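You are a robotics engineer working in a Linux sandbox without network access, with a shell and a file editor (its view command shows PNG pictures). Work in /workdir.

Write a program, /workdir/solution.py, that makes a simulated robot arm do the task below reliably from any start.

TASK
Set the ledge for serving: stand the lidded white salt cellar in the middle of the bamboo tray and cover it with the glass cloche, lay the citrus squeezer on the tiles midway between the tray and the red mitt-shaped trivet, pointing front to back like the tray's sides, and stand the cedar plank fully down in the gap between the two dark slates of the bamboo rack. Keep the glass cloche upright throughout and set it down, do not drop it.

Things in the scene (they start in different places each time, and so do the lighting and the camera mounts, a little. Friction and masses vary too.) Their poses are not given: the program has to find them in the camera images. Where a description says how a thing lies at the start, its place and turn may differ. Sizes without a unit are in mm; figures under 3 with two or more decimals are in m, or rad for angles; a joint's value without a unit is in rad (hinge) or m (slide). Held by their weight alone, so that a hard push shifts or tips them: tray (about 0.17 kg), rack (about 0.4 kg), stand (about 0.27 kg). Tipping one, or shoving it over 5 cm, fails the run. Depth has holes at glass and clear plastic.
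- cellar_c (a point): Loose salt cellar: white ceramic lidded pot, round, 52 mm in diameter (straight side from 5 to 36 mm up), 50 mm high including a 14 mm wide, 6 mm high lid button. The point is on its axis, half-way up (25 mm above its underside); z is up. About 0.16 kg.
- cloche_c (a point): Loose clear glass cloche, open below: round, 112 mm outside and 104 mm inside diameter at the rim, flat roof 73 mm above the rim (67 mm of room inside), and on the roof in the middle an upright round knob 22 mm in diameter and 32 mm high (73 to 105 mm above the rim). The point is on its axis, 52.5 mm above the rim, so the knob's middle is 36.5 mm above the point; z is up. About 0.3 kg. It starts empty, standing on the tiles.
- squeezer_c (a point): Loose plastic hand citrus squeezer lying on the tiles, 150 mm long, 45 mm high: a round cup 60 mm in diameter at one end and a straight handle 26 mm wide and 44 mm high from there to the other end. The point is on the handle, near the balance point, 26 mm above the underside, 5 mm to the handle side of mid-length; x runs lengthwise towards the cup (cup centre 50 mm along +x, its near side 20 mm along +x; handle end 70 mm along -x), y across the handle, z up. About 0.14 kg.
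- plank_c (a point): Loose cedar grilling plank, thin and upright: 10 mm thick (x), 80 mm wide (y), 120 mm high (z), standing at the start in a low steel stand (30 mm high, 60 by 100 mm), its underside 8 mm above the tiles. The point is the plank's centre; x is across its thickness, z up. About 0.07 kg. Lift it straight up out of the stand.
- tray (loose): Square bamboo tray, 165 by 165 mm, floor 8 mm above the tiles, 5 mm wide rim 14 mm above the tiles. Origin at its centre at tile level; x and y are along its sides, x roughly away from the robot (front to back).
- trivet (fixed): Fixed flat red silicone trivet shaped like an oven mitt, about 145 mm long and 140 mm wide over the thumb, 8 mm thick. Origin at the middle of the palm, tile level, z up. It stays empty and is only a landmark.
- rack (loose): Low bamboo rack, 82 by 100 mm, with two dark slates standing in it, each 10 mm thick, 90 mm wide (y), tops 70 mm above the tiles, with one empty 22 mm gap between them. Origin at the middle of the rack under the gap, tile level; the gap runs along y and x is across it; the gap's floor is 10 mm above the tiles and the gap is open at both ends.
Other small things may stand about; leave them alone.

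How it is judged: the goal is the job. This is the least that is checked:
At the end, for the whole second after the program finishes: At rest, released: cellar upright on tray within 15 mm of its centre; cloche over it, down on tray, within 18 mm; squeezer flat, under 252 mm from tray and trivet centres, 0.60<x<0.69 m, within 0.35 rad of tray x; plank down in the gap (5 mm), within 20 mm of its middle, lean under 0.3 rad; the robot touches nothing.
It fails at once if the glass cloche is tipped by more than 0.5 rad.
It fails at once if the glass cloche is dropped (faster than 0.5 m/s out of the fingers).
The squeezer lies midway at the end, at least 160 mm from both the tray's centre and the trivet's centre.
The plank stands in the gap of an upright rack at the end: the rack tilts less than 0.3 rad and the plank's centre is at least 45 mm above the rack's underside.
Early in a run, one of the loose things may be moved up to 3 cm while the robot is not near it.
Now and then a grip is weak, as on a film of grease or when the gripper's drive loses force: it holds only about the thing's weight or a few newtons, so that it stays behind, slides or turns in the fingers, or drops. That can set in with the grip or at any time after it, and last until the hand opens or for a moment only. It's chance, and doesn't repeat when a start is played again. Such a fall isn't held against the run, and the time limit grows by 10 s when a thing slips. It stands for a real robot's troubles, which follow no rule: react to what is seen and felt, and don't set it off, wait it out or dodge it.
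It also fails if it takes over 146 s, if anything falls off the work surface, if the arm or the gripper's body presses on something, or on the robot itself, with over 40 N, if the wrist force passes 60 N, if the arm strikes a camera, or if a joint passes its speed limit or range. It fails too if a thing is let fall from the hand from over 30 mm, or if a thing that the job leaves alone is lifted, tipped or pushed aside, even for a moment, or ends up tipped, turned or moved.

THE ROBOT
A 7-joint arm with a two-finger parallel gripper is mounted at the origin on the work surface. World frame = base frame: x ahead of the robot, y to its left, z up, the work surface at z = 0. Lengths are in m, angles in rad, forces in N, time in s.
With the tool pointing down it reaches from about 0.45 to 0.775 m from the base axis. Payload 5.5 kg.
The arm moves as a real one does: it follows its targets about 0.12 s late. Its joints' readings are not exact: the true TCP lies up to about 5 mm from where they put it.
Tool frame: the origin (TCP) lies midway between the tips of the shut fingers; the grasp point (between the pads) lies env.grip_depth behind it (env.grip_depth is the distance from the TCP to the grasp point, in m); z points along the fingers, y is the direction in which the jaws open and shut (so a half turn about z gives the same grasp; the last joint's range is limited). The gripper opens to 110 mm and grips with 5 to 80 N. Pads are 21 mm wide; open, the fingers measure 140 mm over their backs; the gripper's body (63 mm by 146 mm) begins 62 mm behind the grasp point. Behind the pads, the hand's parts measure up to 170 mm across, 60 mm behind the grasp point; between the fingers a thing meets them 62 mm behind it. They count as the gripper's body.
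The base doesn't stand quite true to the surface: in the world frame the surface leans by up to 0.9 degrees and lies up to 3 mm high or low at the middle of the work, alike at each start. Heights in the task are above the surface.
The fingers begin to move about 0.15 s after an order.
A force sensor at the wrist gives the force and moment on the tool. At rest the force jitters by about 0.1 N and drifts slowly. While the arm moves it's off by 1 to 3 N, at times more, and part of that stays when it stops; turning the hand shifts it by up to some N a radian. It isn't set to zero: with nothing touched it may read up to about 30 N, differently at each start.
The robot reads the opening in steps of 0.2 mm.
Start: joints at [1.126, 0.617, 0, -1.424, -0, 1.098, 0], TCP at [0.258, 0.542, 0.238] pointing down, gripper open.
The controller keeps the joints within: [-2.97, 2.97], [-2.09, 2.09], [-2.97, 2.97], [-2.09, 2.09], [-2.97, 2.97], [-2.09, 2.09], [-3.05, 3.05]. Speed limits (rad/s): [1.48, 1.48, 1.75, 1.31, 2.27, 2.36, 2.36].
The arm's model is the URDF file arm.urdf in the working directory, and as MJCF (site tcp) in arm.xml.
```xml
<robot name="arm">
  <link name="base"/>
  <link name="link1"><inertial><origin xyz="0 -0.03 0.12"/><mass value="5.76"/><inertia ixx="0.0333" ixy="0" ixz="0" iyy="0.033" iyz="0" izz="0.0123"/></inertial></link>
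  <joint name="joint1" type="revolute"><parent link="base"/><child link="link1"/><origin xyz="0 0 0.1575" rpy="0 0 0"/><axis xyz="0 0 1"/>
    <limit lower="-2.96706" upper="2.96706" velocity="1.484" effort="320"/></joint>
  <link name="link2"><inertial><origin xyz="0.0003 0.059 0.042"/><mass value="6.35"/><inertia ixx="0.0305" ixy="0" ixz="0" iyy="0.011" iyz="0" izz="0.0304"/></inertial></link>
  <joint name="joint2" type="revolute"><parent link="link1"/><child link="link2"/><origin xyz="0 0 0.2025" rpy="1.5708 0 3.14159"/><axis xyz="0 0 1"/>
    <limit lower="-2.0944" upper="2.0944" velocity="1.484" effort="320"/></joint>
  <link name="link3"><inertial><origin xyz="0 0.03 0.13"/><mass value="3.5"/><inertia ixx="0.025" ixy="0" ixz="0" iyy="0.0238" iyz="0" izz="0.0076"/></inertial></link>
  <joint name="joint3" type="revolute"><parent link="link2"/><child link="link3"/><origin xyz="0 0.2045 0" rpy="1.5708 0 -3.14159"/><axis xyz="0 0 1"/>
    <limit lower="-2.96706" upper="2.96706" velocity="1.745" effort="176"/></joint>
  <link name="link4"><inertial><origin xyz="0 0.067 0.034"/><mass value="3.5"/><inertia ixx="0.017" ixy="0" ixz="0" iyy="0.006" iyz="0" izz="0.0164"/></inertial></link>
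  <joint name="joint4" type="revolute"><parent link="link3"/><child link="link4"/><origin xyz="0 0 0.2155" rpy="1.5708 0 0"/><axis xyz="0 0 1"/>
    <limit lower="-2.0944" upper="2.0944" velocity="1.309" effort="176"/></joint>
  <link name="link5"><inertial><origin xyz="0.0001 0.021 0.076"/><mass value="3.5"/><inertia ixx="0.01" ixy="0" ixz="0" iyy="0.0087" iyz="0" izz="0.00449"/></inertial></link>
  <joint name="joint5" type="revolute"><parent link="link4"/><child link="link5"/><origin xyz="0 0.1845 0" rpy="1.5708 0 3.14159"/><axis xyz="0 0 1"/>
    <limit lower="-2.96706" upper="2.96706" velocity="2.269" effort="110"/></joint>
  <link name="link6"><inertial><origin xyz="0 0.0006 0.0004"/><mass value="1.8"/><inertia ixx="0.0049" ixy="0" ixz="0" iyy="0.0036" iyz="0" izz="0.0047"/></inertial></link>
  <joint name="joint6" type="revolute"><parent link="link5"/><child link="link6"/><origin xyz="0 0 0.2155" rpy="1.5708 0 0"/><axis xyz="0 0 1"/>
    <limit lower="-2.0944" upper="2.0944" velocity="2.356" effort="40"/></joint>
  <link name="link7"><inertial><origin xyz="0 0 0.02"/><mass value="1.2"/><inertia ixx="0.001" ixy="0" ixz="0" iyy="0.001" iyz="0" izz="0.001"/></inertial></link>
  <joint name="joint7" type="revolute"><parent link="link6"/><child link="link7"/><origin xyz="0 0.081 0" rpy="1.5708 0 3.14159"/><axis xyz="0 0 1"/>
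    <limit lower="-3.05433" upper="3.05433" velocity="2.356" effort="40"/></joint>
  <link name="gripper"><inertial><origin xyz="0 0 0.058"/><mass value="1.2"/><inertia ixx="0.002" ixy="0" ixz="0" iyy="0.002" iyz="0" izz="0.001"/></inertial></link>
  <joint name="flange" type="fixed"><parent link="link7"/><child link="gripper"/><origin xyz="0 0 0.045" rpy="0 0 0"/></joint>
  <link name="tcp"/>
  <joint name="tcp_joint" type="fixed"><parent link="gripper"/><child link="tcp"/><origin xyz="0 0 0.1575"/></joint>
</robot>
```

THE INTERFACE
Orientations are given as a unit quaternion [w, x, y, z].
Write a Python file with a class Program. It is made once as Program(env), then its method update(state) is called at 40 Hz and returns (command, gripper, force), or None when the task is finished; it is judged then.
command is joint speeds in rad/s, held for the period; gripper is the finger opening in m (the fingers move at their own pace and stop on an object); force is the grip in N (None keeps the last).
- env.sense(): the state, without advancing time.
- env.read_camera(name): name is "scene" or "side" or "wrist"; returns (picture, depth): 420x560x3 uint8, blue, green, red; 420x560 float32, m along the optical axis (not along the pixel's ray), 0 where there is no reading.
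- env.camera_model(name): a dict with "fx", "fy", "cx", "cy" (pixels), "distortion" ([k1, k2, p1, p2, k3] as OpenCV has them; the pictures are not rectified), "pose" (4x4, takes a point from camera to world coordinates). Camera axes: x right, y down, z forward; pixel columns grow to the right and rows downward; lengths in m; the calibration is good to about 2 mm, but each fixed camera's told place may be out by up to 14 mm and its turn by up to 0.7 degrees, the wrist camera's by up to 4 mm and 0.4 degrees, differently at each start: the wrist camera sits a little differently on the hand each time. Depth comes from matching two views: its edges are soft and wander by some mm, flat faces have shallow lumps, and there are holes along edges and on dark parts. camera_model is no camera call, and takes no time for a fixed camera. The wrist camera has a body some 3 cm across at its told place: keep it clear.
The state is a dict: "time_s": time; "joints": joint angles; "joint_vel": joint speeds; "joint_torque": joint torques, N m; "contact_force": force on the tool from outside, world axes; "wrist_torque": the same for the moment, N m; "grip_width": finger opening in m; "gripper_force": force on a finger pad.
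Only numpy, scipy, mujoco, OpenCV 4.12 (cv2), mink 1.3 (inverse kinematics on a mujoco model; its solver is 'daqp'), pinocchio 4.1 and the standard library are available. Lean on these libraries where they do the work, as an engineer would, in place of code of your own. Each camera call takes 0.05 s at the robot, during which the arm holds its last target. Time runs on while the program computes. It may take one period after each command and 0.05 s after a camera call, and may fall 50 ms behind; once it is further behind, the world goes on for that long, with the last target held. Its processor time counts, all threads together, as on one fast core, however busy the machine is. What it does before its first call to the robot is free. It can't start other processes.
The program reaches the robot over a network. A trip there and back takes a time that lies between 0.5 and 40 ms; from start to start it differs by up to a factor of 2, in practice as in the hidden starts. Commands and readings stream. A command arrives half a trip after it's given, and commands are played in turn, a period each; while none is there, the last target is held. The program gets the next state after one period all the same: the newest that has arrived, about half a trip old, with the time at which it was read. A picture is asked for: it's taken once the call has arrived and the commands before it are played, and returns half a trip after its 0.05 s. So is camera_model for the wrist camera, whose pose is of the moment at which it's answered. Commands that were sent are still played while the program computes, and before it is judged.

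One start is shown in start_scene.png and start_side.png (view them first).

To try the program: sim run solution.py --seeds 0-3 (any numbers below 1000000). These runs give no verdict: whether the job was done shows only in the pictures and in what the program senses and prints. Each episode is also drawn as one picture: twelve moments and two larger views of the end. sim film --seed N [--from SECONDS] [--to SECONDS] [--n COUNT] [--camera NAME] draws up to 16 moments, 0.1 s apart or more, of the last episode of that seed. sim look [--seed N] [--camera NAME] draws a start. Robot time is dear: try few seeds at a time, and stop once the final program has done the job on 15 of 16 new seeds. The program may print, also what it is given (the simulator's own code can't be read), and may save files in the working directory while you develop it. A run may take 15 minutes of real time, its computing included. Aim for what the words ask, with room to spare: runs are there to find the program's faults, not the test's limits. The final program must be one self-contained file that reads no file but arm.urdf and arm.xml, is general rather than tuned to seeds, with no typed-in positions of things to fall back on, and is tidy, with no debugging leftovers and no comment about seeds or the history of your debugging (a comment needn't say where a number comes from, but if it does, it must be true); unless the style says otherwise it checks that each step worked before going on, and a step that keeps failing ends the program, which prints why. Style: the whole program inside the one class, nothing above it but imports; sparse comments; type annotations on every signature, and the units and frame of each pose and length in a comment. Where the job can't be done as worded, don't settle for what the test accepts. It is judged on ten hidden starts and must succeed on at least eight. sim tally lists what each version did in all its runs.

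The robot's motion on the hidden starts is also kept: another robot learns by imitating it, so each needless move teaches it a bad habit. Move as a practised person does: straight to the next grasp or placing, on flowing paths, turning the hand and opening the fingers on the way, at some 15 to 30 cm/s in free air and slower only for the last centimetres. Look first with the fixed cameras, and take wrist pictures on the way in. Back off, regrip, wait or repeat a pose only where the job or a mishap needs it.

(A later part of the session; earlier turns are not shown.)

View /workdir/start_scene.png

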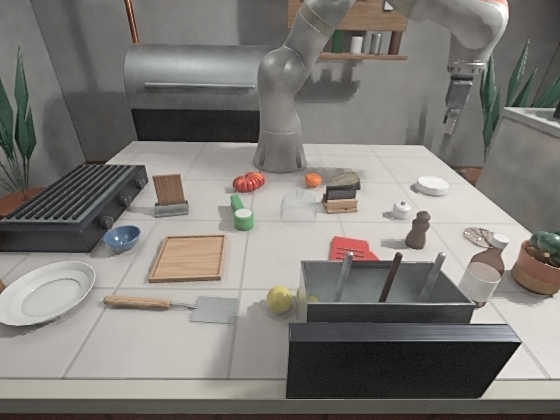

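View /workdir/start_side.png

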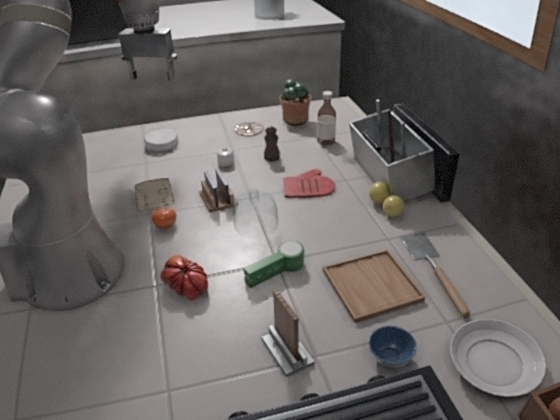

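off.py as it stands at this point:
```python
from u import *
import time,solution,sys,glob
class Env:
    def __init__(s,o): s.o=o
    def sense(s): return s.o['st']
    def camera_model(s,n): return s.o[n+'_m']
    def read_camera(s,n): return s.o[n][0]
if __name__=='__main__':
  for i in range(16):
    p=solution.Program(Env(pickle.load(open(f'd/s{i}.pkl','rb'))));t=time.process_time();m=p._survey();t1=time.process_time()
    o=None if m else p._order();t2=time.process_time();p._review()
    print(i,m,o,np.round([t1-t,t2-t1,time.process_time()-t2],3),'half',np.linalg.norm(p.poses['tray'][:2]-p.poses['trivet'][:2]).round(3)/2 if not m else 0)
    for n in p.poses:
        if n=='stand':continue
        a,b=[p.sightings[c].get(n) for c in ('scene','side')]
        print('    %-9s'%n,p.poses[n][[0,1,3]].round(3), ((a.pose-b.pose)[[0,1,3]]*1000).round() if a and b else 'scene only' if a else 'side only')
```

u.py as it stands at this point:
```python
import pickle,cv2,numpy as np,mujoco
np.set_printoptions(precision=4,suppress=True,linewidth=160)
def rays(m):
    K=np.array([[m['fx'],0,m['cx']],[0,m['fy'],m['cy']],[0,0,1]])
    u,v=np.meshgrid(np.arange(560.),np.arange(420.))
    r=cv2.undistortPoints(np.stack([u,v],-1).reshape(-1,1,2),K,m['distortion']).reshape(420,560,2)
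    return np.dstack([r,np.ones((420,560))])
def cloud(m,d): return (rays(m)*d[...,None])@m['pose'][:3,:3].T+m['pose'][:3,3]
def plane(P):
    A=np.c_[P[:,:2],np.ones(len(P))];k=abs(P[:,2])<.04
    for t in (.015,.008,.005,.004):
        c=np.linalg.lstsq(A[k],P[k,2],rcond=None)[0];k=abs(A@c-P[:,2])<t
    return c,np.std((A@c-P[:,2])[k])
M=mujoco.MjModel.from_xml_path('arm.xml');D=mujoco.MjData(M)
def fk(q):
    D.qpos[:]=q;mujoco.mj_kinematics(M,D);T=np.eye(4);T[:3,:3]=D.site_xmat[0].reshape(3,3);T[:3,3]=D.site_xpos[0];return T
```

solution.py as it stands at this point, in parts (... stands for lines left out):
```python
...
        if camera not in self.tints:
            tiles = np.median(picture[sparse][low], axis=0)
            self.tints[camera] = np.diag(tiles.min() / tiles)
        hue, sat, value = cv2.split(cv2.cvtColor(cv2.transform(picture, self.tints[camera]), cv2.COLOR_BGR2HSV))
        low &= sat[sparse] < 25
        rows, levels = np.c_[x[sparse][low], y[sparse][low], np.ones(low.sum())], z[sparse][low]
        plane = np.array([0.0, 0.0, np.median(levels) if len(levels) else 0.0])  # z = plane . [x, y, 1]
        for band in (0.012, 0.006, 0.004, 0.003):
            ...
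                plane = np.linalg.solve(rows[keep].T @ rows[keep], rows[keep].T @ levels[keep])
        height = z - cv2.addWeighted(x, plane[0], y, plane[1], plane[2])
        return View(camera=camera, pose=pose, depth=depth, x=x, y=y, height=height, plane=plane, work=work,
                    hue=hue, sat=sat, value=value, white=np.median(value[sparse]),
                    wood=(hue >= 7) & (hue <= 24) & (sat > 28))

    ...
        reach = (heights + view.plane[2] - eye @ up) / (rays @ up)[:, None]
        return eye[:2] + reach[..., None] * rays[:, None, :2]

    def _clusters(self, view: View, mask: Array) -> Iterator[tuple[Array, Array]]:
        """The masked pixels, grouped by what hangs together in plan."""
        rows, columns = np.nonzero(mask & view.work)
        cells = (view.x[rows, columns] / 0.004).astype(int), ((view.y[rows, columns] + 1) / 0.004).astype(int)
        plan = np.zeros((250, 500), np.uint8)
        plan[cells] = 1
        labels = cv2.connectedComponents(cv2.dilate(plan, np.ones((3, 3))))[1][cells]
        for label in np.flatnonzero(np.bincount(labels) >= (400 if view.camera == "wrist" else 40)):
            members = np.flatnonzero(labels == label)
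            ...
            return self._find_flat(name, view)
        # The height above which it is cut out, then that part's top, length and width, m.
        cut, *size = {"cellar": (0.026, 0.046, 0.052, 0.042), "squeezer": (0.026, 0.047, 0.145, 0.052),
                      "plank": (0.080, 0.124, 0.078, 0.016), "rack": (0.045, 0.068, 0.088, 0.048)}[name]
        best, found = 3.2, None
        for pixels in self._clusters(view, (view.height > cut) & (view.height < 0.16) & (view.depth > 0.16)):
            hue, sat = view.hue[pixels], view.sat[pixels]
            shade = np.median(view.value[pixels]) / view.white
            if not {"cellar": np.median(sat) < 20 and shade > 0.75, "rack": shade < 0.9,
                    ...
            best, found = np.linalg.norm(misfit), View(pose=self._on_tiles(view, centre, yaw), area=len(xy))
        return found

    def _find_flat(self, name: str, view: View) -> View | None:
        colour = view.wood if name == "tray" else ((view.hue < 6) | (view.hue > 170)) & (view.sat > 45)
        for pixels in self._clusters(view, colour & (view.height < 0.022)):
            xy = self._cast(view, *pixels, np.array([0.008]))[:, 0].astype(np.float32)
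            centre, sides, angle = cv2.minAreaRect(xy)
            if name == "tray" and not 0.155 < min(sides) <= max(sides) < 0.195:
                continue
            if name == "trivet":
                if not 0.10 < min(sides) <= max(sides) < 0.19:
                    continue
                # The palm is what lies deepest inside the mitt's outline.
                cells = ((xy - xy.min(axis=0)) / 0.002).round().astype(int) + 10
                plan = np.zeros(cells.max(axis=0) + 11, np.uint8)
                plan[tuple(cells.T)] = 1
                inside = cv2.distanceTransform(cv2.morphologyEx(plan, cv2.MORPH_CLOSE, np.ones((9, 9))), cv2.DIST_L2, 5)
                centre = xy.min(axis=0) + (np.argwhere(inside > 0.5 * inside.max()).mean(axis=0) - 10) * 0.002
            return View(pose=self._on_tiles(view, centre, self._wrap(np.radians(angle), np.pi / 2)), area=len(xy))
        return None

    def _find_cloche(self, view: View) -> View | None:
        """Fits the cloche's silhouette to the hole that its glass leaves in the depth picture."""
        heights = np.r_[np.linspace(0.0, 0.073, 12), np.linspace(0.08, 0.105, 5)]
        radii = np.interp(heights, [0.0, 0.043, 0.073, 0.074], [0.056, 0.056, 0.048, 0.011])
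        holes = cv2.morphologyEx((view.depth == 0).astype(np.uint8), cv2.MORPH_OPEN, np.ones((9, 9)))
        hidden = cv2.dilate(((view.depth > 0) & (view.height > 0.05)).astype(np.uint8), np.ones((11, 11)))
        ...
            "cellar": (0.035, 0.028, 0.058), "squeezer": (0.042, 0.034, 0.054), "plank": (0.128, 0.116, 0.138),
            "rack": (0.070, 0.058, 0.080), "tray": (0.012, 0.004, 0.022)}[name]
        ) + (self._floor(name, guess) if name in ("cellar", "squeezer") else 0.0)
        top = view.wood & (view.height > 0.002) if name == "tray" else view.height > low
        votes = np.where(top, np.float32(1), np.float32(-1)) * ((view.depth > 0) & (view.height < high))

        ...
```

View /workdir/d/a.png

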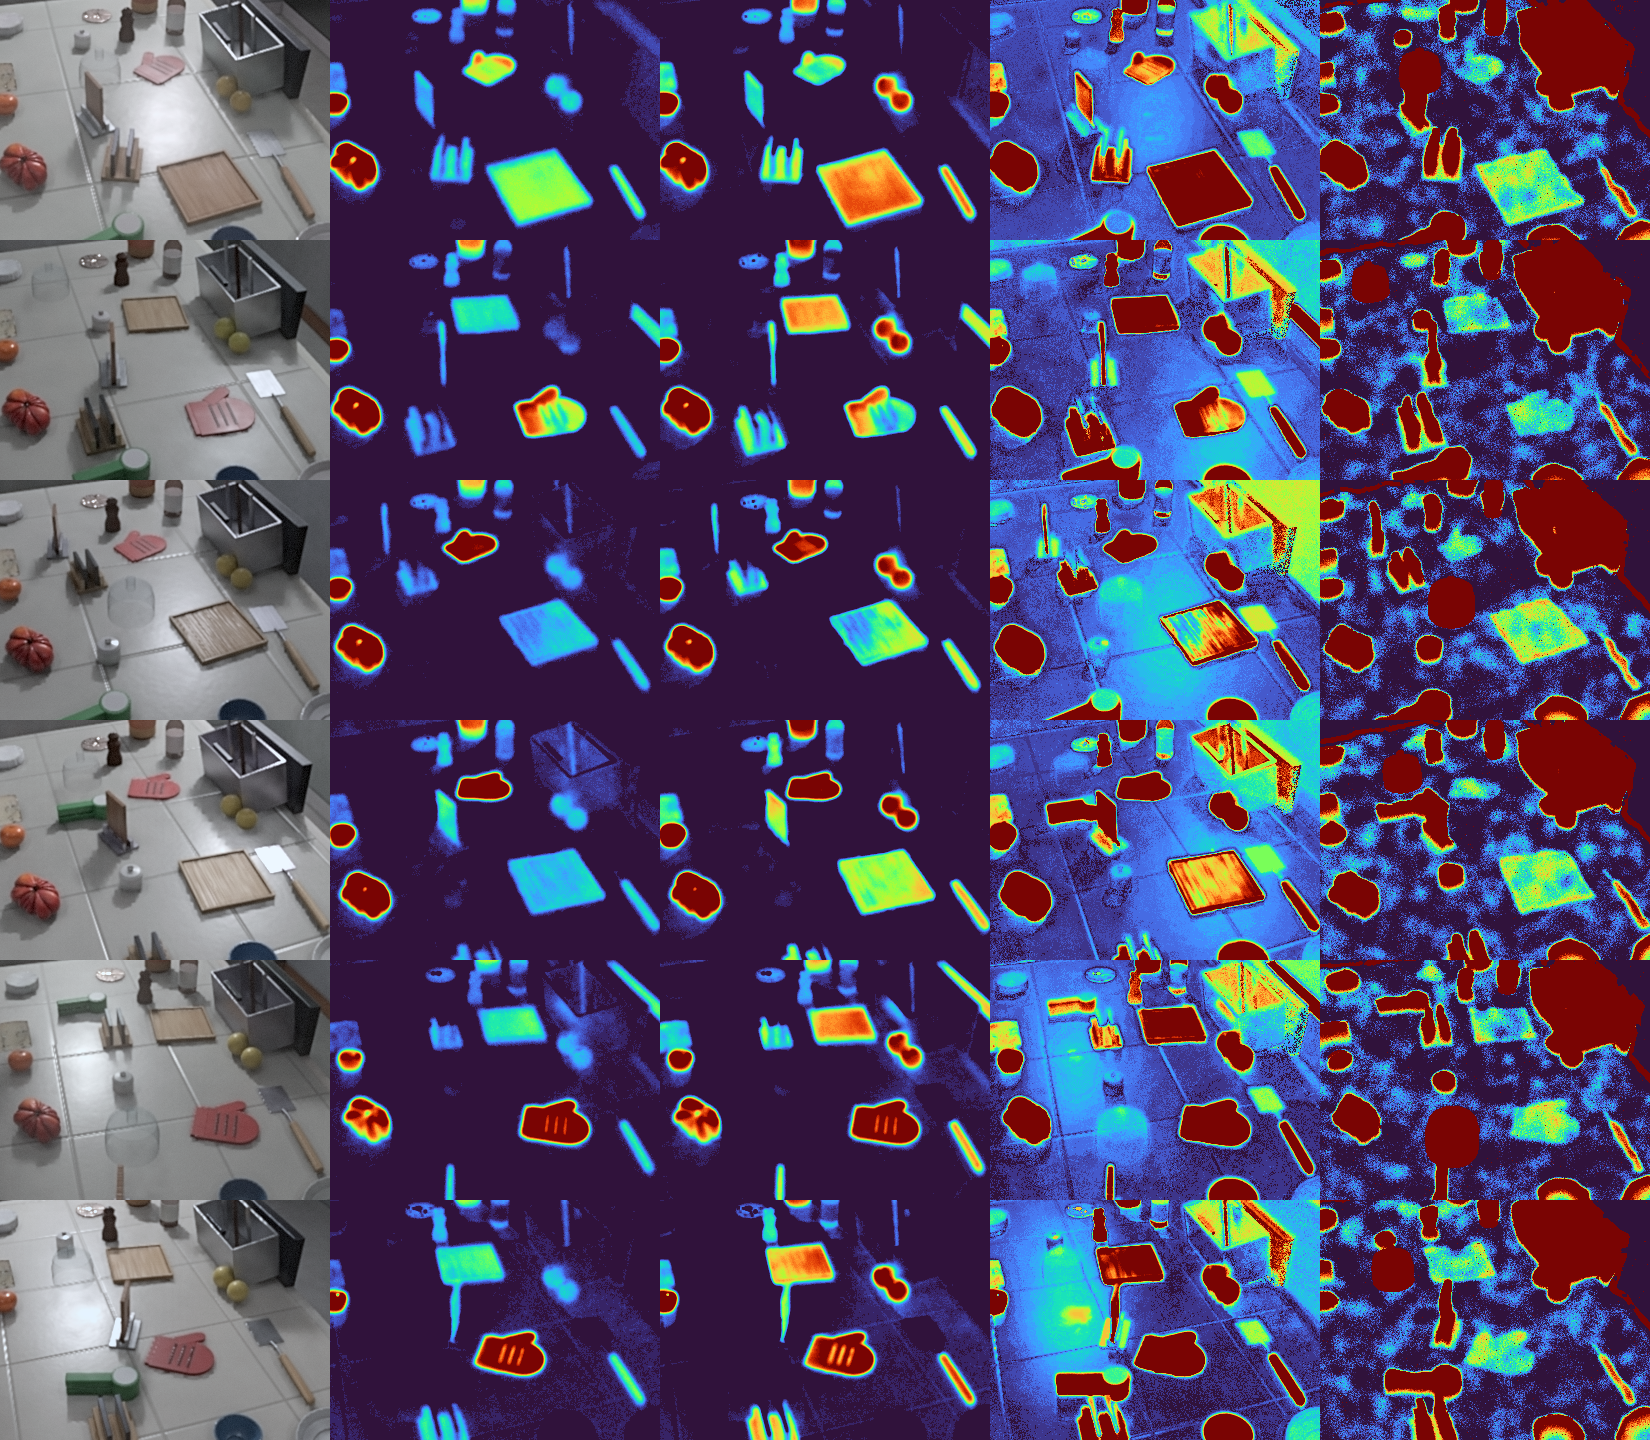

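```bash
cd /workdir; cat > ed.py <<'E'
def ed(*pairs):
    s=open('/workdir/solution.py').read()
    for a,b in pairs:
        if isinstance(a,tuple):
            i=s.index(a[0]);j=s.index(a[1],i);s=s[:i]+b+s[j:]
        else:
            assert s.count(a)==1,(s.count(a),a);s=s.replace(a,b)
    open('/workdir/solution.py','w').write(s)
E
python - <<'E'
from ed import ed
ed((('        hue, sat, value = cv2.split','        rows, levels ='),'''        blue, green, red = cv2.split(cv2.transform(cv2.blur(picture.astype(np.float32), (3, 3)), self.tints[camera]))
        redness, yellowness = red - green, green - blue  # differences keep their sign under glare
        warm = (redness > 4) & (redness > 0.45 * cv2.dilate(redness, np.ones((5, 5))))
        low &= ~warm[sparse]
'''),
(('                    hue=hue, sat=sat','\n    def _cast'),'''                    redness=redness, yellowness=yellowness, warm=warm, shade=green / np.median(green[sparse]))
'''),
(('            hue, sat = view.hue','                continue'),'''            red, yellow, shade = (np.median(layer[pixels]) for layer in (view.redness, view.yellowness, view.shade))
            if not {"cellar": abs(red) < 8 and yellow < 9 and shade > 0.7, "rack": abs(red) < 12,
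                    "squeezer": np.mean(view.redness[pixels] < -7) > 0.35, "plank": red > 2}[name]:
'''),
('"rack": (0.045, 0.068, 0.088, 0.048)','"rack": (0.045, 0.068, 0.090, 0.054)'),
('(view.height < 0.16) & (view.depth > 0.16)):','(view.height < 0.16) & (view.depth > 0.16),\n                                     bridge=6 if name == "rack" else 3):'),
('mask: Array) -> Iterator','mask: Array, bridge: int = 3) -> Iterator'),
('hangs together in plan."""','hangs together in plan across `bridge` 4 mm cells."""'),
('cv2.dilate(plan, np.ones((3, 3)))','cv2.dilate(plan, np.ones((bridge, bridge)))'),
(('    def _find_flat','    def _find_cloche'),'''    def _find_flat(self, name: str, view: View) -> View | None:
        red = view.yellowness < 0.25 * view.redness
        for pixels in self._clusters(view, view.warm & (view.height < 0.022) & (red if name == "trivet" else ~red)):
            xy = self._cast(view, *pixels, np.array([0.008]))[:, 0].astype(np.float32)
            sides = cv2.minAreaRect(xy)[1]
            if min(sides) < 0.09:
                continue
            if name == "tray":
                pose = self._match(name, view, self._on_tiles(view, np.median(xy, axis=0), 0.0))
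                if pose is not None:
                    return View(pose=pose, area=len(xy))
            elif max(sides) < 0.19 and np.median(view.yellowness[pixels] / view.redness[pixels]) < 0.1:
                # The palm is what lies deep inside the mitt's outline, on a plan with 2 mm cells.
                cells = ((xy - xy.min(axis=0)) / 0.002).round().astype(int) + 10
                plan = np.zeros(cells.max(axis=0) + 11, np.uint8)
                plan[tuple(cells.T)] = 1
                inside = cv2.distanceTransform(cv2.morphologyEx(plan, cv2.MORPH_CLOSE, np.ones((9, 9))), cv2.DIST_L2, 5)
                if inside.max() > 17:
                    palm = np.argwhere(inside > 0.5 * inside.max()).mean(axis=0) - 10
                    return View(pose=self._on_tiles(view, xy.min(axis=0) + palm * 0.002, 0.0), area=len(xy))
        return None

'''),
('view.wood & (view.height > 0.002)','view.warm & (view.height > 0.002)'))
E
cat > wrap.py <<'E'

import pickle, time
Base=Program
class Program(Base):
    def __init__(s, env):
        s.L=[];s.P=[];s.E=[];s.id=time.time_ns()%10**9
        rc=env.read_camera
        class W:
            sense=staticmethod(env.sense);camera_model=staticmethod(env.camera_model);grip_depth=env.grip_depth
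            def read_camera(_,n):
                a=env.sense();r=rc(n);s.P.append((n,r,a,env.sense()));return r
        Base.__init__(s,W()); print('log',s.id)
    def note(s,*a): s.E.append('%.2f '%s.state['time_s']+' '.join(str(np.round(x,4)) if isinstance(x,(np.ndarray,float)) else str(x) for x in a))
    def _measure(s,n,v,*k):
        a=s.poses[n].copy();t=time.process_time();r=Base._measure(s,n,v,*k);s.note('measure',n,r,'pic',len(s.P)-1,s.poses[n],'d',((s.poses[n]-a)*1000).round(1),'cpu',time.process_time()-t);return r
    def _follow(s,*a,**k):
        r=yield from Base._follow(s,*a,**k);s.note('follow',r,s.hand,'push',s._push().round(1),'w',s.state['grip_width']);return r
    def _review(s):
        a={k:v.copy() for k,v in s.poses.items()};Base._review(s)
        for k in a:
            if np.abs(a[k]-s.poses[k])[:2].max()>.002:s.note('REVIEW moved',k,s.poses[k]-a[k])
    def update(s,st):
        try: r=Base.update(s,st)
        except Exception:
            import traceback;print(traceback.format_exc());r=None
        s.L.append((st,s.hand.copy(),s.opening,s.held))
        if r is None:
            s.note('errors',{c:{k:(v*1000).round().tolist() for k,v in e.items()} for c,e in s.errors.items()})
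            pickle.dump((s.L,s.P,s.E,s.cameras,s.poses),open('d/r%d.pkl'%s.id,'wb'))
        return r
E
cat > go.sh <<'E'
cd /workdir; cat solution.py ${W:-wrap.py} > dev.py; sim run dev.py --seeds $1 > d/out.txt
python - $2 <<'P'
import re,os,pickle,sys
for l in open('d/out.txt'):
    m=re.match(r'seed (\d+):',l)
    if m: sd=m[1]
    m=re.search(r'log (\d+)',l)
    if m and os.path.exists(f'd/r{m[1]}.pkl'):
        os.rename(f'd/r{m[1]}.pkl',f'd/run{sd}.pkl')
        if len(sys.argv)>1: print('\n'.join('      '+e for e in pickle.load(open(f'd/run{sd}.pkl','rb'))[2]))
    else: print(l,end='')
P
E
python off.py | grep -E "^[0-9]|tray|trivet|rack"
```

```bash
cd /workdir; bash go.sh 0-0 v
```

```text
0 [] ('cellar', 'cloche', 'squeezer', 'plank') [0.075 0.009 0.039] half 0.178
    rack      [ 0.404 -0.132  0.245] [-6. -6. 90.]
    tray      [ 0.679  0.184 -0.136] side only
    trivet    [ 0.619 -0.167  0.   ] [5. 3. 0.]
1 [] ('cellar', 'cloche', 'squeezer', 'plank') [0.067 0.009 0.054] half 0.1845
    rack      [ 0.384 -0.329 -0.266] [ -19.    1. -178.]
    tray      [ 0.613  0.21  -0.129] [-17.  13. -14.]
    trivet    [ 0.599 -0.158  0.   ] [-9.  4.  0.]
2 [] ('cellar', 'cloche', 'squeezer', 'plank') [0.086 0.009 0.07 ] half 0.2075
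    rack      [ 0.354  0.401 -0.075] scene only
    tray      [ 0.659 -0.19   0.131] [10.  9.  7.]
    trivet    [0.604 0.221 0.   ] [-10.  11.   0.]
3 [] ('cellar', 'cloche', 'plank', 'squeezer') [0.067 0.009 0.051] half 0.211
    rack      [0.459 0.172 0.079] [-10.  -4. 110.]
    tray      [ 0.607 -0.215  0.021] [-1.  6.  8.]
    trivet    [0.671 0.202 0.   ] side only
4 [] ('cellar', 'plank', 'squeezer', 'cloche') [0.056 0.009 0.039] half 0.2045
    rack      [0.476 0.202 0.083] [-10.  -2. 252.]
    tray      [ 0.674  0.204 -0.125] side only
    trivet    [ 0.648 -0.203  0.   ] [7. 7. 0.]
5 [] ('cellar', 'squeezer', 'plank', 'cloche') [0.076 0.009 0.062] half 0.169
    rack      [ 0.499 -0.033 -0.42 ] [ -9. -14.  64.]
    tray      [ 0.657  0.257 -0.047] [-6. -4. 15.]
    trivet    [0.555 0.579 0.   ] [ 102. -793.    0.]
6 [] ('cellar', 'squeezer', 'plank', 'cloche') [0.056 0.009 0.046] half 0.2065
    rack      [ 0.497  0.005 -0.267] [   5.   13. -298.]
    tray      [0.622 0.224 0.06 ] [ 9. 22. 39.]
    trivet    [ 0.654 -0.188  0.   ] [15. 19.  0.]
7 [] ('cellar', 'plank', 'squeezer', 'cloche') [0.065 0.009 0.055] half 0.2455
    rack      [ 0.356  0.317 -0.179] [ -3.  -6. -16.]
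    tray      [ 0.64  -0.214 -0.072] [  4.   3. -15.]
    trivet    [0.589 0.274 0.   ] [-3. -0.  0.]
8 [] ('plank', 'cellar', 'squeezer', 'cloche') [0.093 0.009 0.077] half 0.2125
    rack      [ 0.423 -0.374 -0.058] [ -2.  -9. -34.]
    tray      [ 0.654 -0.18  -0.066] [15. -1. -5.]
    trivet    [0.634 0.245 0.   ] [-20.   1.   0.]
9 [] ('cellar', 'plank', 'cloche', 'squeezer') [0.076 0.009 0.065] half 0.1975
    rack      [ 0.407  0.384 -0.149] [  7. -14. -18.]
    tray      [ 0.581 -0.174 -0.084] [ 16.  -4. -15.]
    trivet    [0.631 0.217 0.   ] [-15.   7.   0.]
10 [] ('cellar', 'cloche', 'plank', 'squeezer') [0.096 0.009 0.079] half 0.21
    rack      [ 0.41  -0.026  0.086] [-19. -11.  -8.]
    tray      [ 0.578  0.161 -0.12 ] [-9.  5. 17.]
    trivet    [ 0.6   -0.258  0.   ] [-4. -3.  0.]
11 [] ('cellar', 'cloche', 'squeezer', 'plank') [0.089 0.009 0.07 ] half 0.2135
    rack      [0.43  0.217 0.14 ] [ -2. -11.  38.]
    tray      [ 0.615  0.244 -0.111] [  3.   4. -26.]
    trivet    [ 0.632 -0.182  0.   ] [ 9. -0.  0.]
12 [] ('cellar', 'plank', 'squeezer', 'cloche') [0.101 0.009 0.086] half 0.4115
    rack      [ 0.451 -0.132 -0.55 ] [ -7. -12.  31.]
    tray      [ 0.612 -0.233  0.093] [ 3. -5. -9.]
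    trivet    [0.534 0.587 0.   ] side only
13 [] ('cellar', 'cloche', 'squeezer', 'plank') [0.073 0.009 0.057] half 0.2085
    rack      [ 0.375 -0.195  0.119] [-21. -12.  84.]
    tray      [ 0.642  0.207 -0.138] [ -8.   4. -11.]
    trivet    [ 0.657 -0.211  0.   ] [-3. -3.  0.]
14 [] ('plank', 'cellar', 'squeezer', 'cloche') [0.08  0.009 0.064] half 0.243
    rack      [ 0.472 -0.123 -0.282] [-13.   3. -42.]
    tray      [ 0.664 -0.245 -0.065] [  5.   8. -11.]
    trivet    [0.606 0.237 0.   ] [-13.   9.   0.]
15 [] ('plank', 'cellar', 'squeezer', 'cloche') [0.101 0.009 0.094] half 0.204
    rack      [0.421 0.134 0.083] [ -0.  -1. -39.]
    tray      [ 0.665 -0.16   0.116] [ 5. 12. -3.]
    trivet    [0.605 0.243 0.   ] [-13.  10.   0.]
```

```text
seed 0: ran (24.48 s, 0.23 s of it while the program computed)
  peaks (forces smoothed over 0.04 s; joint_speed as a share of its limit): {'wrist_N': 42.51, 'joint_speed': 0.78}
  printed:
      2.51 measure cellar True pic 3 [ 0.444   0.0337 -0.0034  1.4291] d [-0.5  0.5 -3.4  0. ] cpu 0.0051
      3.23 follow arrived [0.444  0.0337 0.0066 0.926 ] push [ 0.3  0.4 -1.2] w 0.0799
      3.38 REVIEW moved plank [0.0114 0.0022 0.     0.0152]
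      3.38 REVIEW moved tray [ 0.0083  0.0149  0.     -0.0077]
      3.38 REVIEW moved stand [0.0114 0.0022 0.     0.0152]
      4.99 measure tray True pic 6 [ 0.6916  0.2046 -0.0071 -0.1457] d [  4.    9.5  -7.1 -14.2] cpu 0.0079
      6.02 follow touched something [0.6915 0.2046 0.0109 0.726 ] push [-4.9 -0.3 26.7] w 0.0512
      6.33 measure cellar True pic 7 [ 0.6929  0.2062 -0.0064 -0.1457] d [1.3 1.6 0.7 0. ] cpu 0.004
      7.92 measure cloche True pic 8 [ 0.4526  0.3945 -0.0063  0.    ] d [-2.2 -4.3 -6.3  0. ] cpu 0.004
      8.62 follow arrived [0.4526 0.3945 0.0727 0.726 ] push [ 0.5 -0.5 -1.7] w 0.056
      11.45 follow touched something [0.6913 0.2045 0.087  0.326 ] push [-5.9 -1.5 43.8] w 0.0215
      11.77 measure cloche True pic 11 [ 0.6927  0.2049 -0.0063  0.    ] d [  1.1   0.3   0.8 145.7] cpu 0.004
      13.03 measure squeezer True pic 12 [ 0.4597  0.2344 -0.0042 -0.0065] d [-2.2 -0.7 -4.2 28.6] cpu 0.008
      13.72 follow arrived [ 0.4597  0.2344  0.0108 -0.0065] push [-0.3 -0.5 -0.8] w 0.056
      16.20 follow touched something [ 0.6538  0.0182  0.0115 -0.1457] push [-10.2   0.5  46.3] w 0.026
      16.52 measure squeezer True pic 15 [ 0.6532  0.0192 -0.0041 -0.1565] d [ -0.8   1.    2.4 -10.7] cpu 0.008
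      18.85 measure plank True pic 16 [ 0.3897 -0.3564  0.0009  0.1071] d [ 9.6  6.3  0.9 20.3] cpu 0.0
      19.57 follow arrived [ 0.3897 -0.3564  0.0999 -1.4637] push [ 1.2  0.2 -0.4] w 0.0441
      21.13 measure rack True pic 19 [ 0.4087 -0.1298 -0.0007  0.2534] d [ 13.7   3.   -0.7 -93.3] cpu 0.004
      22.23 follow touched something [ 0.4087 -0.1298  0.0995 -1.3174] push [-4.5  4.3 41.8] w 0.01
      22.55 measure plank True pic 20 [ 0.4131 -0.1317 -0.0008  0.2542] d [ 4.4 -1.9 -0.2  0.8] cpu 0.0036
      23.18 follow arrived [ 0.4087 -0.1298  0.162  -1.3174] push [-0.9 -0.2  1.3] w 0.0441
      23.18 errors {'scene': {'cellar': [-1.0, 0.0], 'cloche': [-2.0, -4.0], 'squeezer': [-3.0, -1.0], 'plank': [7.0, 6.0], 'rack': [12.0, 3.0]}, 'side': {'cellar': [-0.0, -0.0], 'tray': [4.0, 9.0], 'cloche': [-0.0, -1.0], 'squeezer': [1.0, -1.0], 'plank': [2.0, 1.0], 'rack': [1.0, -2.0]}}
    The ledge is set
seed 0 drawn, picture: /workdir/pics/film_18_0.png
1 run
```

View /workdir/pics/film_18_0.png

```bash
cd /workdir; cat > tr.py <<'E'
from u import *
import sys
L=pickle.load(open(f'd/run{sys.argv[1]}.pkl','rb'))[0]
for a,b in zip(sys.argv[2::2],sys.argv[3::2]):
  f0=None
  for s,h,o,held in L:
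    if float(a)<=s['time_s']<=float(b):
        if f0 is None:f0=s['contact_force'];m0=s['wrist_torque']
        print('%.3f'%s['time_s'],fk(s['joints'])[:3,3],'cmd %.4f'%h[2],(s['contact_force']-f0).round(1),(s['wrist_torque']-m0).round(2),'w %.4f F %.1f'%(s['grip_width'],s['gripper_force']),o)
  print()
E
cat > pv.py <<'E'
from u import *
import sys
P=pickle.load(open(f'd/run{sys.argv[1]}.pkl','rb'))[1]
I=[int(a) for a in sys.argv[2:]] or [i for i,p in enumerate(P) if p[0]=='wrist'][1:]
T=[cv2.putText(P[i][1][0].copy(),'%d t=%.1f'%(i,P[i][2]['time_s']),(5,20),0,.7,(0,255,255),2) for i in I]
while len(T)%3:T.append(T[0]*0)
cv2.imwrite('d/a.png',np.vstack([np.hstack(T[i:i+3]) for i in range(0,len(T),3)]))
E
python tr.py 0 3.1 3.9 10.9 11.9 15.8 16.4; python pv.py 0 2 5 6 7 11 15 16 19 20
```

View /workdir/d/a.png

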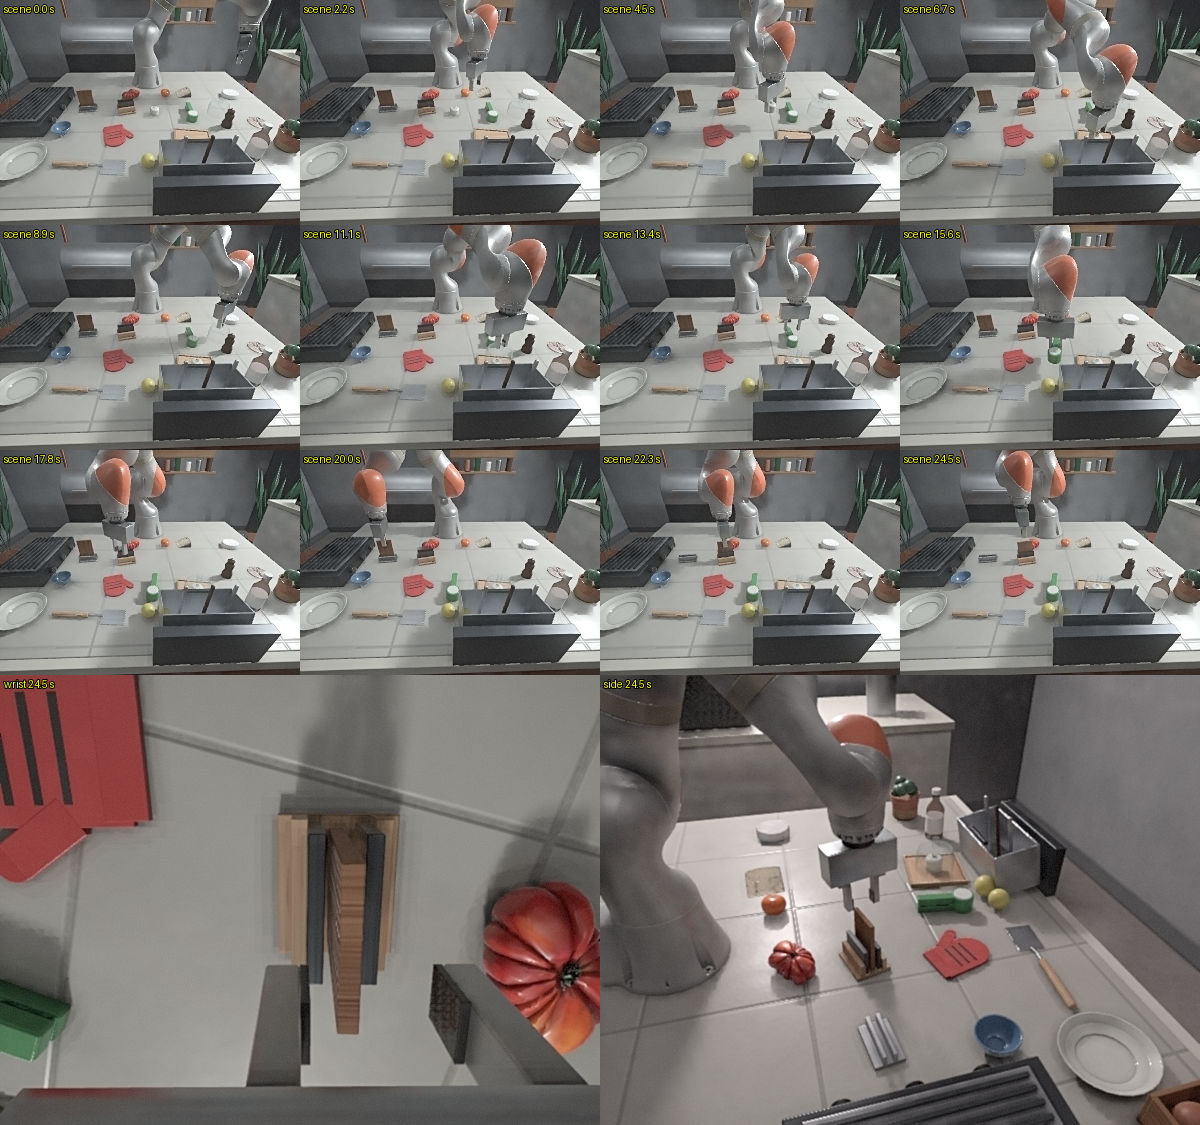

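```text
3.108 [0.444  0.0338 0.025 ] cmd 0.0101 [0. 0. 0.] [0. 0. 0.] w 0.0799 F 0.0 0.08
3.133 [0.444  0.0337 0.0218] cmd 0.0087 [-1.2 -1.2 -0.1] [-0.03 -0.   -0.  ] w 0.0799 F 0.0 0.08
3.158 [0.4439 0.0337 0.019 ] cmd 0.0077 [-1.4 -1.3 -0.7] [-0.02  0.01  0.  ] w 0.0799 F 0.0 0.08
3.183 [0.4439 0.0337 0.0165] cmd 0.0071 [-1.1 -1.6 -0.3] [-0.03  0.01 -0.  ] w 0.0799 F 0.0 0.08
3.208 [0.4439 0.0337 0.0143] cmd 0.0066 [-1.3 -1.7 -0. ] [-0.02  0.   -0.  ] w 0.0799 F 0.0 0.08
3.233 [0.4439 0.0337 0.0125] cmd 0.0066 [-0.6 -1.6 -0.4] [-0.02  0.01 -0.01] w 0.0799 F 0.0 0.0
3.258 [0.4439 0.0337 0.011 ] cmd 0.0066 [-0.5 -0.9  0.6] [-0.02 -0.01 -0.  ] w 0.0799 F 0.0 0.0
3.458 [0.4439 0.0337 0.0068] cmd 0.0066 [-1.2 -1.   1.3] [-0.01  0.01 -0.02] w 0.0658 F 0.0 0.0
3.483 [0.4439 0.0337 0.0068] cmd 0.0066 [-1.2 -1.   1.3] [-0.01  0.01 -0.  ] w 0.0572 F 0.0 0.0
3.508 [0.444  0.0337 0.0067] cmd 0.0066 [-2.3 -1.8  4.9] [-0.12 -0.13 -0.02] w 0.0512 F 20.0 0.0
3.533 [0.444  0.0337 0.0067] cmd 0.0066 [-1.6 -1.2  6.3] [-0.07  0.16  0.  ] w 0.0512 F 20.0 0.0
3.558 [0.444  0.0337 0.0067] cmd 0.0071 [-2.1 -1.3  7. ] [-0.    0.21 -0.  ] w 0.0512 F 20.0 0.0
3.583 [0.444  0.0337 0.0067] cmd 0.0081 [-2.1 -1.5  7.3] [0.   0.22 0.  ] w 0.0512 F 20.0 0.0
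3.608 [0.444  0.0337 0.0067] cmd 0.0096 [-1.7 -1.   2.9] [0.01 0.13 0.01] w 0.0512 F 20.0 0.0
3.633 [0.4439 0.0337 0.0068] cmd 0.0116 [-1.6 -1.2 -2.2] [ 0.01  0.02 -0.01] w 0.0512 F 20.0 0.0
3.658 [0.4439 0.0337 0.0072] cmd 0.0141 [-1.4 -1.3 -2.3] [-0.02  0.03 -0.  ] w 0.0512 F 20.0 0.0
3.683 [0.4439 0.0337 0.0078] cmd 0.0171 [-1.1 -1.1 -2. ] [-0.02  0.01  0.  ] w 0.0512 F 20.0 0.0
3.708 [0.4438 0.0337 0.0087] cmd 0.0206 [-1.2 -1.6 -2.6] [-0.02  0.01  0.  ] w 0.0512 F 20.0 0.0
3.733 [0.4438 0.0337 0.0101] cmd 0.0246 [-1.1 -1.2 -2.7] [-0.02  0.01 -0.01] w 0.0512 F 20.0 0.0
3.758 [0.4438 0.0337 0.0119] cmd 0.0291 [-0.7 -1.3 -2.4] [-0.01  0.03 -0.01] w 0.0512 F 20.0 0.0
3.783 [0.4437 0.0337 0.0142] cmd 0.0341 [-1.1 -1.8 -2.1] [-0.03  0.01  0.  ] w 0.0512 F 20.0 0.0
3.808 [0.4437 0.0338 0.0169] cmd 0.0394 [-0.9 -1.7 -3.4] [-0.03  0.03 -0.01] w 0.0512 F 20.0 0.0
3.833 [0.4439 0.0338 0.0201] cmd 0.0452 [-0.7 -1.8 -2.3] [-0.03  0.03 -0.01] w 0.0512 F 20.0 0.0
3.858 [0.4441 0.034  0.0238] cmd 0.0509 [-1.4 -1.7 -2.9] [-0.06  0.05 -0.  ] w 0.0512 F 20.0 0.0
3.883 [0.4445 0.0342 0.0279] cmd 0.0560 [-1.3 -2.1 -2.8] [-0.06  0.07 -0.  ] w 0.0512 F 20.0 0.0

10.900 [0.6801 0.214  0.1654] cmd 0.1355 [0. 0. 0.] [0. 0. 0.] w 0.0215 F 25.0 0.0
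10.925 [0.6827 0.2118 0.1606] cmd 0.1299 [-0.5 -0.6 -0.6] [-0.01  0.01 -0.01] w 0.0215 F 25.0 0.0
10.950 [0.685  0.21   0.1555] cmd 0.1246 [ 0.4 -0.2 -0.6] [-0.02 -0.03  0.  ] w 0.0215 F 25.0 0.0
10.975 [0.6868 0.2085 0.1501] cmd 0.1196 [-0.8  0.1 -0.7] [-0.01 -0.01  0.  ] w 0.0215 F 25.0 0.0
11.000 [0.6882 0.2073 0.1446] cmd 0.1149 [-0.8  0.6 -2.4] [0.01 0.01 0.  ] w 0.0215 F 25.0 0.0
11.025 [0.6892 0.2064 0.1391] cmd 0.1105 [-1.1 -0.  -1.2] [0.02 0.02 0.  ] w 0.0215 F 25.0 0.0
11.050 [0.69   0.2058 0.1337] cmd 0.1064 [ 0.   1.8 -2.2] [0.04 0.06 0.01] w 0.0215 F 25.0 0.0
11.075 [0.6904 0.2054 0.1284] cmd 0.1026 [-2.2  1.8 -3.9] [ 0.07  0.08 -0.  ] w 0.0215 F 25.0 0.0
11.100 [0.6908 0.2051 0.1234] cmd 0.0992 [-2.3  0.5 -3.3] [0.09 0.1  0.01] w 0.0215 F 25.0 0.0
11.125 [0.691  0.2049 0.1186] cmd 0.0960 [-3.4  1.4 -2.7] [ 0.09  0.11 -0.01] w 0.0215 F 25.0 0.0
11.150 [0.6911 0.2048 0.1141] cmd 0.0932 [-3.6  2.3 -3.6] [0.1  0.13 0.  ] w 0.0215 F 25.0 0.0
11.175 [0.6912 0.2047 0.11  ] cmd 0.0907 [-4.2  2.7 -3.3] [0.11 0.13 0.  ] w 0.0215 F 25.0 0.0
11.200 [0.6913 0.2046 0.106 ] cmd 0.0885 [-3.9  3.3 -3.9] [ 0.13  0.14 -0.01] w 0.0215 F 25.0 0.0
11.225 [0.6913 0.2046 0.1023] cmd 0.0866 [-2.8  2.7 -2.9] [0.12 0.14 0.  ] w 0.0215 F 25.0 0.0
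11.250 [0.6913 0.2046 0.099 ] cmd 0.0850 [-2.8  2.7 -2.7] [ 0.11  0.15 -0.01] w 0.0215 F 25.0 0.0
11.275 [0.6913 0.2046 0.096 ] cmd 0.0837 [-3.8  2.4 -2.5] [0.12 0.15 0.01] w 0.0215 F 25.0 0.0
11.300 [0.6913 0.2045 0.0933] cmd 0.0828 [-3.5  1.5 -2.5] [ 0.12  0.15 -0.  ] w 0.0215 F 25.0 0.0
11.325 [0.6913 0.2045 0.0908] cmd 0.0822 [-4.   1.9 -3.1] [0.12 0.14 0.01] w 0.0215 F 25.0 0.0
11.350 [0.6913 0.2045 0.0888] cmd 0.0818 [-3.5  2.2 -2.9] [0.12 0.16 0.  ] w 0.0215 F 25.0 0.0
11.375 [0.6913 0.2045 0.087 ] cmd 0.0835 [-3.1  1.7  1.1] [0.39 0.37 0.02] w 0.0215 F 25.0 0.0
11.400 [0.6914 0.2045 0.0858] cmd 0.0852 [-13.9  -1.3  49.1] [-0.34  1.79 -0.01] w 0.0215 F 25.1 0.0
11.425 [0.6919 0.2047 0.0857] cmd 0.0870 [-11.4  -0.4  48.7] [-0.35  1.53 -0.01] w 0.0215 F 25.1 0.0
11.450 [0.6922 0.2048 0.0858] cmd 0.0870 [-9.1  0.7 40.5] [-0.27  1.15 -0.  ] w 0.0215 F 25.1 0.056
11.475 [0.6922 0.2048 0.086 ] cmd 0.0870 [-5.5  1.6 24.4] [-0.1   0.54 -0.  ] w 0.0215 F 25.0 0.056
11.500 [0.6921 0.2047 0.0861] cmd 0.0870 [0.  3.5 8.5] [ 0.18 -0.4  -0.  ] w 0.0215 F 25.0 0.056
11.525 [0.692  0.2047 0.0863] cmd 0.0870 [-2.   2.5  2.5] [ 0.08 -0.07 -0.  ] w 0.0215 F 25.0 0.056
11.550 [0.6917 0.2046 0.0863] cmd 0.0870 [-2.6  2.6  0.1] [0.04 0.06 0.03] w 0.0215 F 25.0 0.056
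11.575 [0.6915 0.2046 0.0864] cmd 0.0870 [-2.9  2.2 -0.7] [0.06 0.11 0.01] w 0.0215 F 25.0 0.056
11.600 [0.6914 0.2045 0.0865] cmd 0.0870 [-3.1  2.4 -1.4] [0.1  0.13 0.01] w 0.0215 F 25.0 0.056
11.625 [0.6913 0.2045 0.0865] cmd 0.0870 [-3.3  2.2  1.9] [0.12 0.13 0.  ] w 0.0230 F 0.0 0.056
11.650 [0.6913 0.2045 0.0867] cmd 0.0870 [-2.8  2.6  2.5] [ 0.15  0.12 -0.  ] w 0.0283 F 0.0 0.056
11.675 [0.6913 0.2045 0.0868] cmd 0.0870 [-2.9  2.   2.3] [0.15 0.12 0.02] w 0.0357 F 0.0 0.056
11.700 [0.6913 0.2045 0.0869] cmd 0.0875 [-2.9  2.3  1.9] [0.15 0.12 0.02] w 0.0437 F 0.0 0.056
11.792 [0.6913 0.2045 0.087 ] cmd 0.0885 [-2.5  2.5  1.5] [0.14 0.12 0.01] w 0.0541 F 0.0 0.056
11.817 [0.6913 0.2045 0.087 ] cmd 0.0900 [-2.6  2.3  1.4] [ 0.14  0.12 -0.01] w 0.0549 F 0.0 0.056
11.842 [0.6913 0.2045 0.0871] cmd 0.0920 [-3.   2.1  1.3] [0.15 0.11 0.01] w 0.0553 F 0.0 0.056
11.867 [0.6913 0.2045 0.0874] cmd 0.0945 [-3.4  2.1  1. ] [ 0.15  0.12 -0.02] w 0.0556 F 0.0 0.056
11.892 [0.6912 0.2045 0.088 ] cmd 0.0975 [-2.3  1.7  0.2] [0.13 0.12 0.01] w 0.0558 F 0.0 0.056

15.800 [0.6535 0.0186 0.0438] cmd 0.0225 [0. 0. 0.] [0. 0. 0.] w 0.0258 F 24.9 0.0
15.825 [0.6536 0.0185 0.0396] cmd 0.0199 [-0.  -0.3 -0. ] [-0.01  0.02  0.01] w 0.0258 F 24.9 0.0
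15.850 [0.6537 0.0184 0.0356] cmd 0.0176 [-0.1 -0.2 -0.3] [0.01 0.01 0.01] w 0.0258 F 24.9 0.0
15.875 [0.6537 0.0183 0.0319] cmd 0.0156 [ 0.1 -0.4 -0.5] [0.02 0.01 0.01] w 0.0258 F 24.9 0.0
15.900 [0.6538 0.0183 0.0285] cmd 0.0139 [ 0.  -0.2 -0.6] [0.01 0.01 0.01] w 0.0258 F 24.9 0.0
15.925 [0.6538 0.0182 0.0255] cmd 0.0126 [ 0.2 -0.  -1.3] [ 0.02  0.01 -0.  ] w 0.0258 F 24.9 0.0
15.950 [0.6538 0.0182 0.0227] cmd 0.0116 [-0.4  0.2 -0.5] [0.02 0.01 0.01] w 0.0258 F 24.9 0.0
15.975 [0.6538 0.0182 0.0202] cmd 0.0109 [-0.6  0.2 -0.7] [0.02 0.02 0.02] w 0.0258 F 24.9 0.0
16.000 [0.6538 0.0182 0.018 ] cmd 0.0104 [-0.7 -0.3  0.3] [0.02 0.02 0.02] w 0.0258 F 24.9 0.0
16.025 [0.6538 0.0182 0.0161] cmd 0.0100 [-0.4 -1.1 -0.1] [0.01 0.01 0.01] w 0.0258 F 24.9 0.0
16.050 [0.6538 0.0182 0.0146] cmd 0.0095 [-0.6 -1.  -0.3] [0.02 0.02 0.01] w 0.0258 F 24.9 0.0
16.075 [0.6538 0.0182 0.0133] cmd 0.0091 [-0.3 -0.5  0.3] [ 0.02  0.01 -0.01] w 0.0258 F 24.9 0.0
16.100 [0.6538 0.0182 0.0123] cmd 0.0086 [-0.1 -0.3  0.3] [0.02 0.02 0.  ] w 0.0258 F 24.9 0.0
16.125 [0.6538 0.0182 0.0115] cmd 0.0096 [-9.4  0.9 38. ] [-0.38  1.75 -0.02] w 0.0260 F 25.0 0.0
16.150 [0.654  0.0182 0.0113] cmd 0.0105 [-14.2   0.4  50. ] [-0.25  2.28  0.  ] w 0.0260 F 25.0 0.0
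16.175 [0.6543 0.0182 0.0113] cmd 0.0115 [-12.4   0.5  51.9] [-0.28  2.23 -0.02] w 0.0260 F 25.0 0.0
16.200 [0.6545 0.0182 0.0113] cmd 0.0115 [-10.4   0.4  45.8] [-0.29  1.92 -0.03] w 0.0260 F 25.0 0.056
16.225 [0.6545 0.0182 0.0114] cmd 0.0115 [-7.   0.3 32.4] [-0.33  1.26 -0.04] w 0.0260 F 25.0 0.056
16.250 [0.6545 0.0182 0.0115] cmd 0.0115 [-3.1 -0.3 21. ] [-0.33  0.53 -0.04] w 0.0260 F 25.0 0.056
16.275 [0.6544 0.0182 0.0115] cmd 0.0115 [-0.5 -0.5 14.4] [-0.26  0.03 -0.02] w 0.0258 F 25.0 0.056
16.300 [0.6544 0.0182 0.0116] cmd 0.0115 [ 1.5 -0.7  9.5] [-0.15 -0.3  -0.02] w 0.0258 F 24.9 0.056
16.325 [0.6544 0.0182 0.0116] cmd 0.0115 [ 0.9 -0.4  7.9] [-0.12 -0.26  0.03] w 0.0258 F 24.9 0.056
16.350 [0.6543 0.0182 0.0116] cmd 0.0115 [ 0.7 -0.4  7. ] [-0.1  -0.23  0.02] w 0.0258 F 24.9 0.056
16.375 [0.6542 0.0182 0.0116] cmd 0.0115 [-1.2 -0.9  2. ] [-0.    0.04  0.  ] w 0.0275 F 0.0 0.056
16.400 [0.654  0.0182 0.0115] cmd 0.0115 [-1.3 -0.6  2.2] [0.02 0.02 0.  ] w 0.0328 F 0.0 0.056
```

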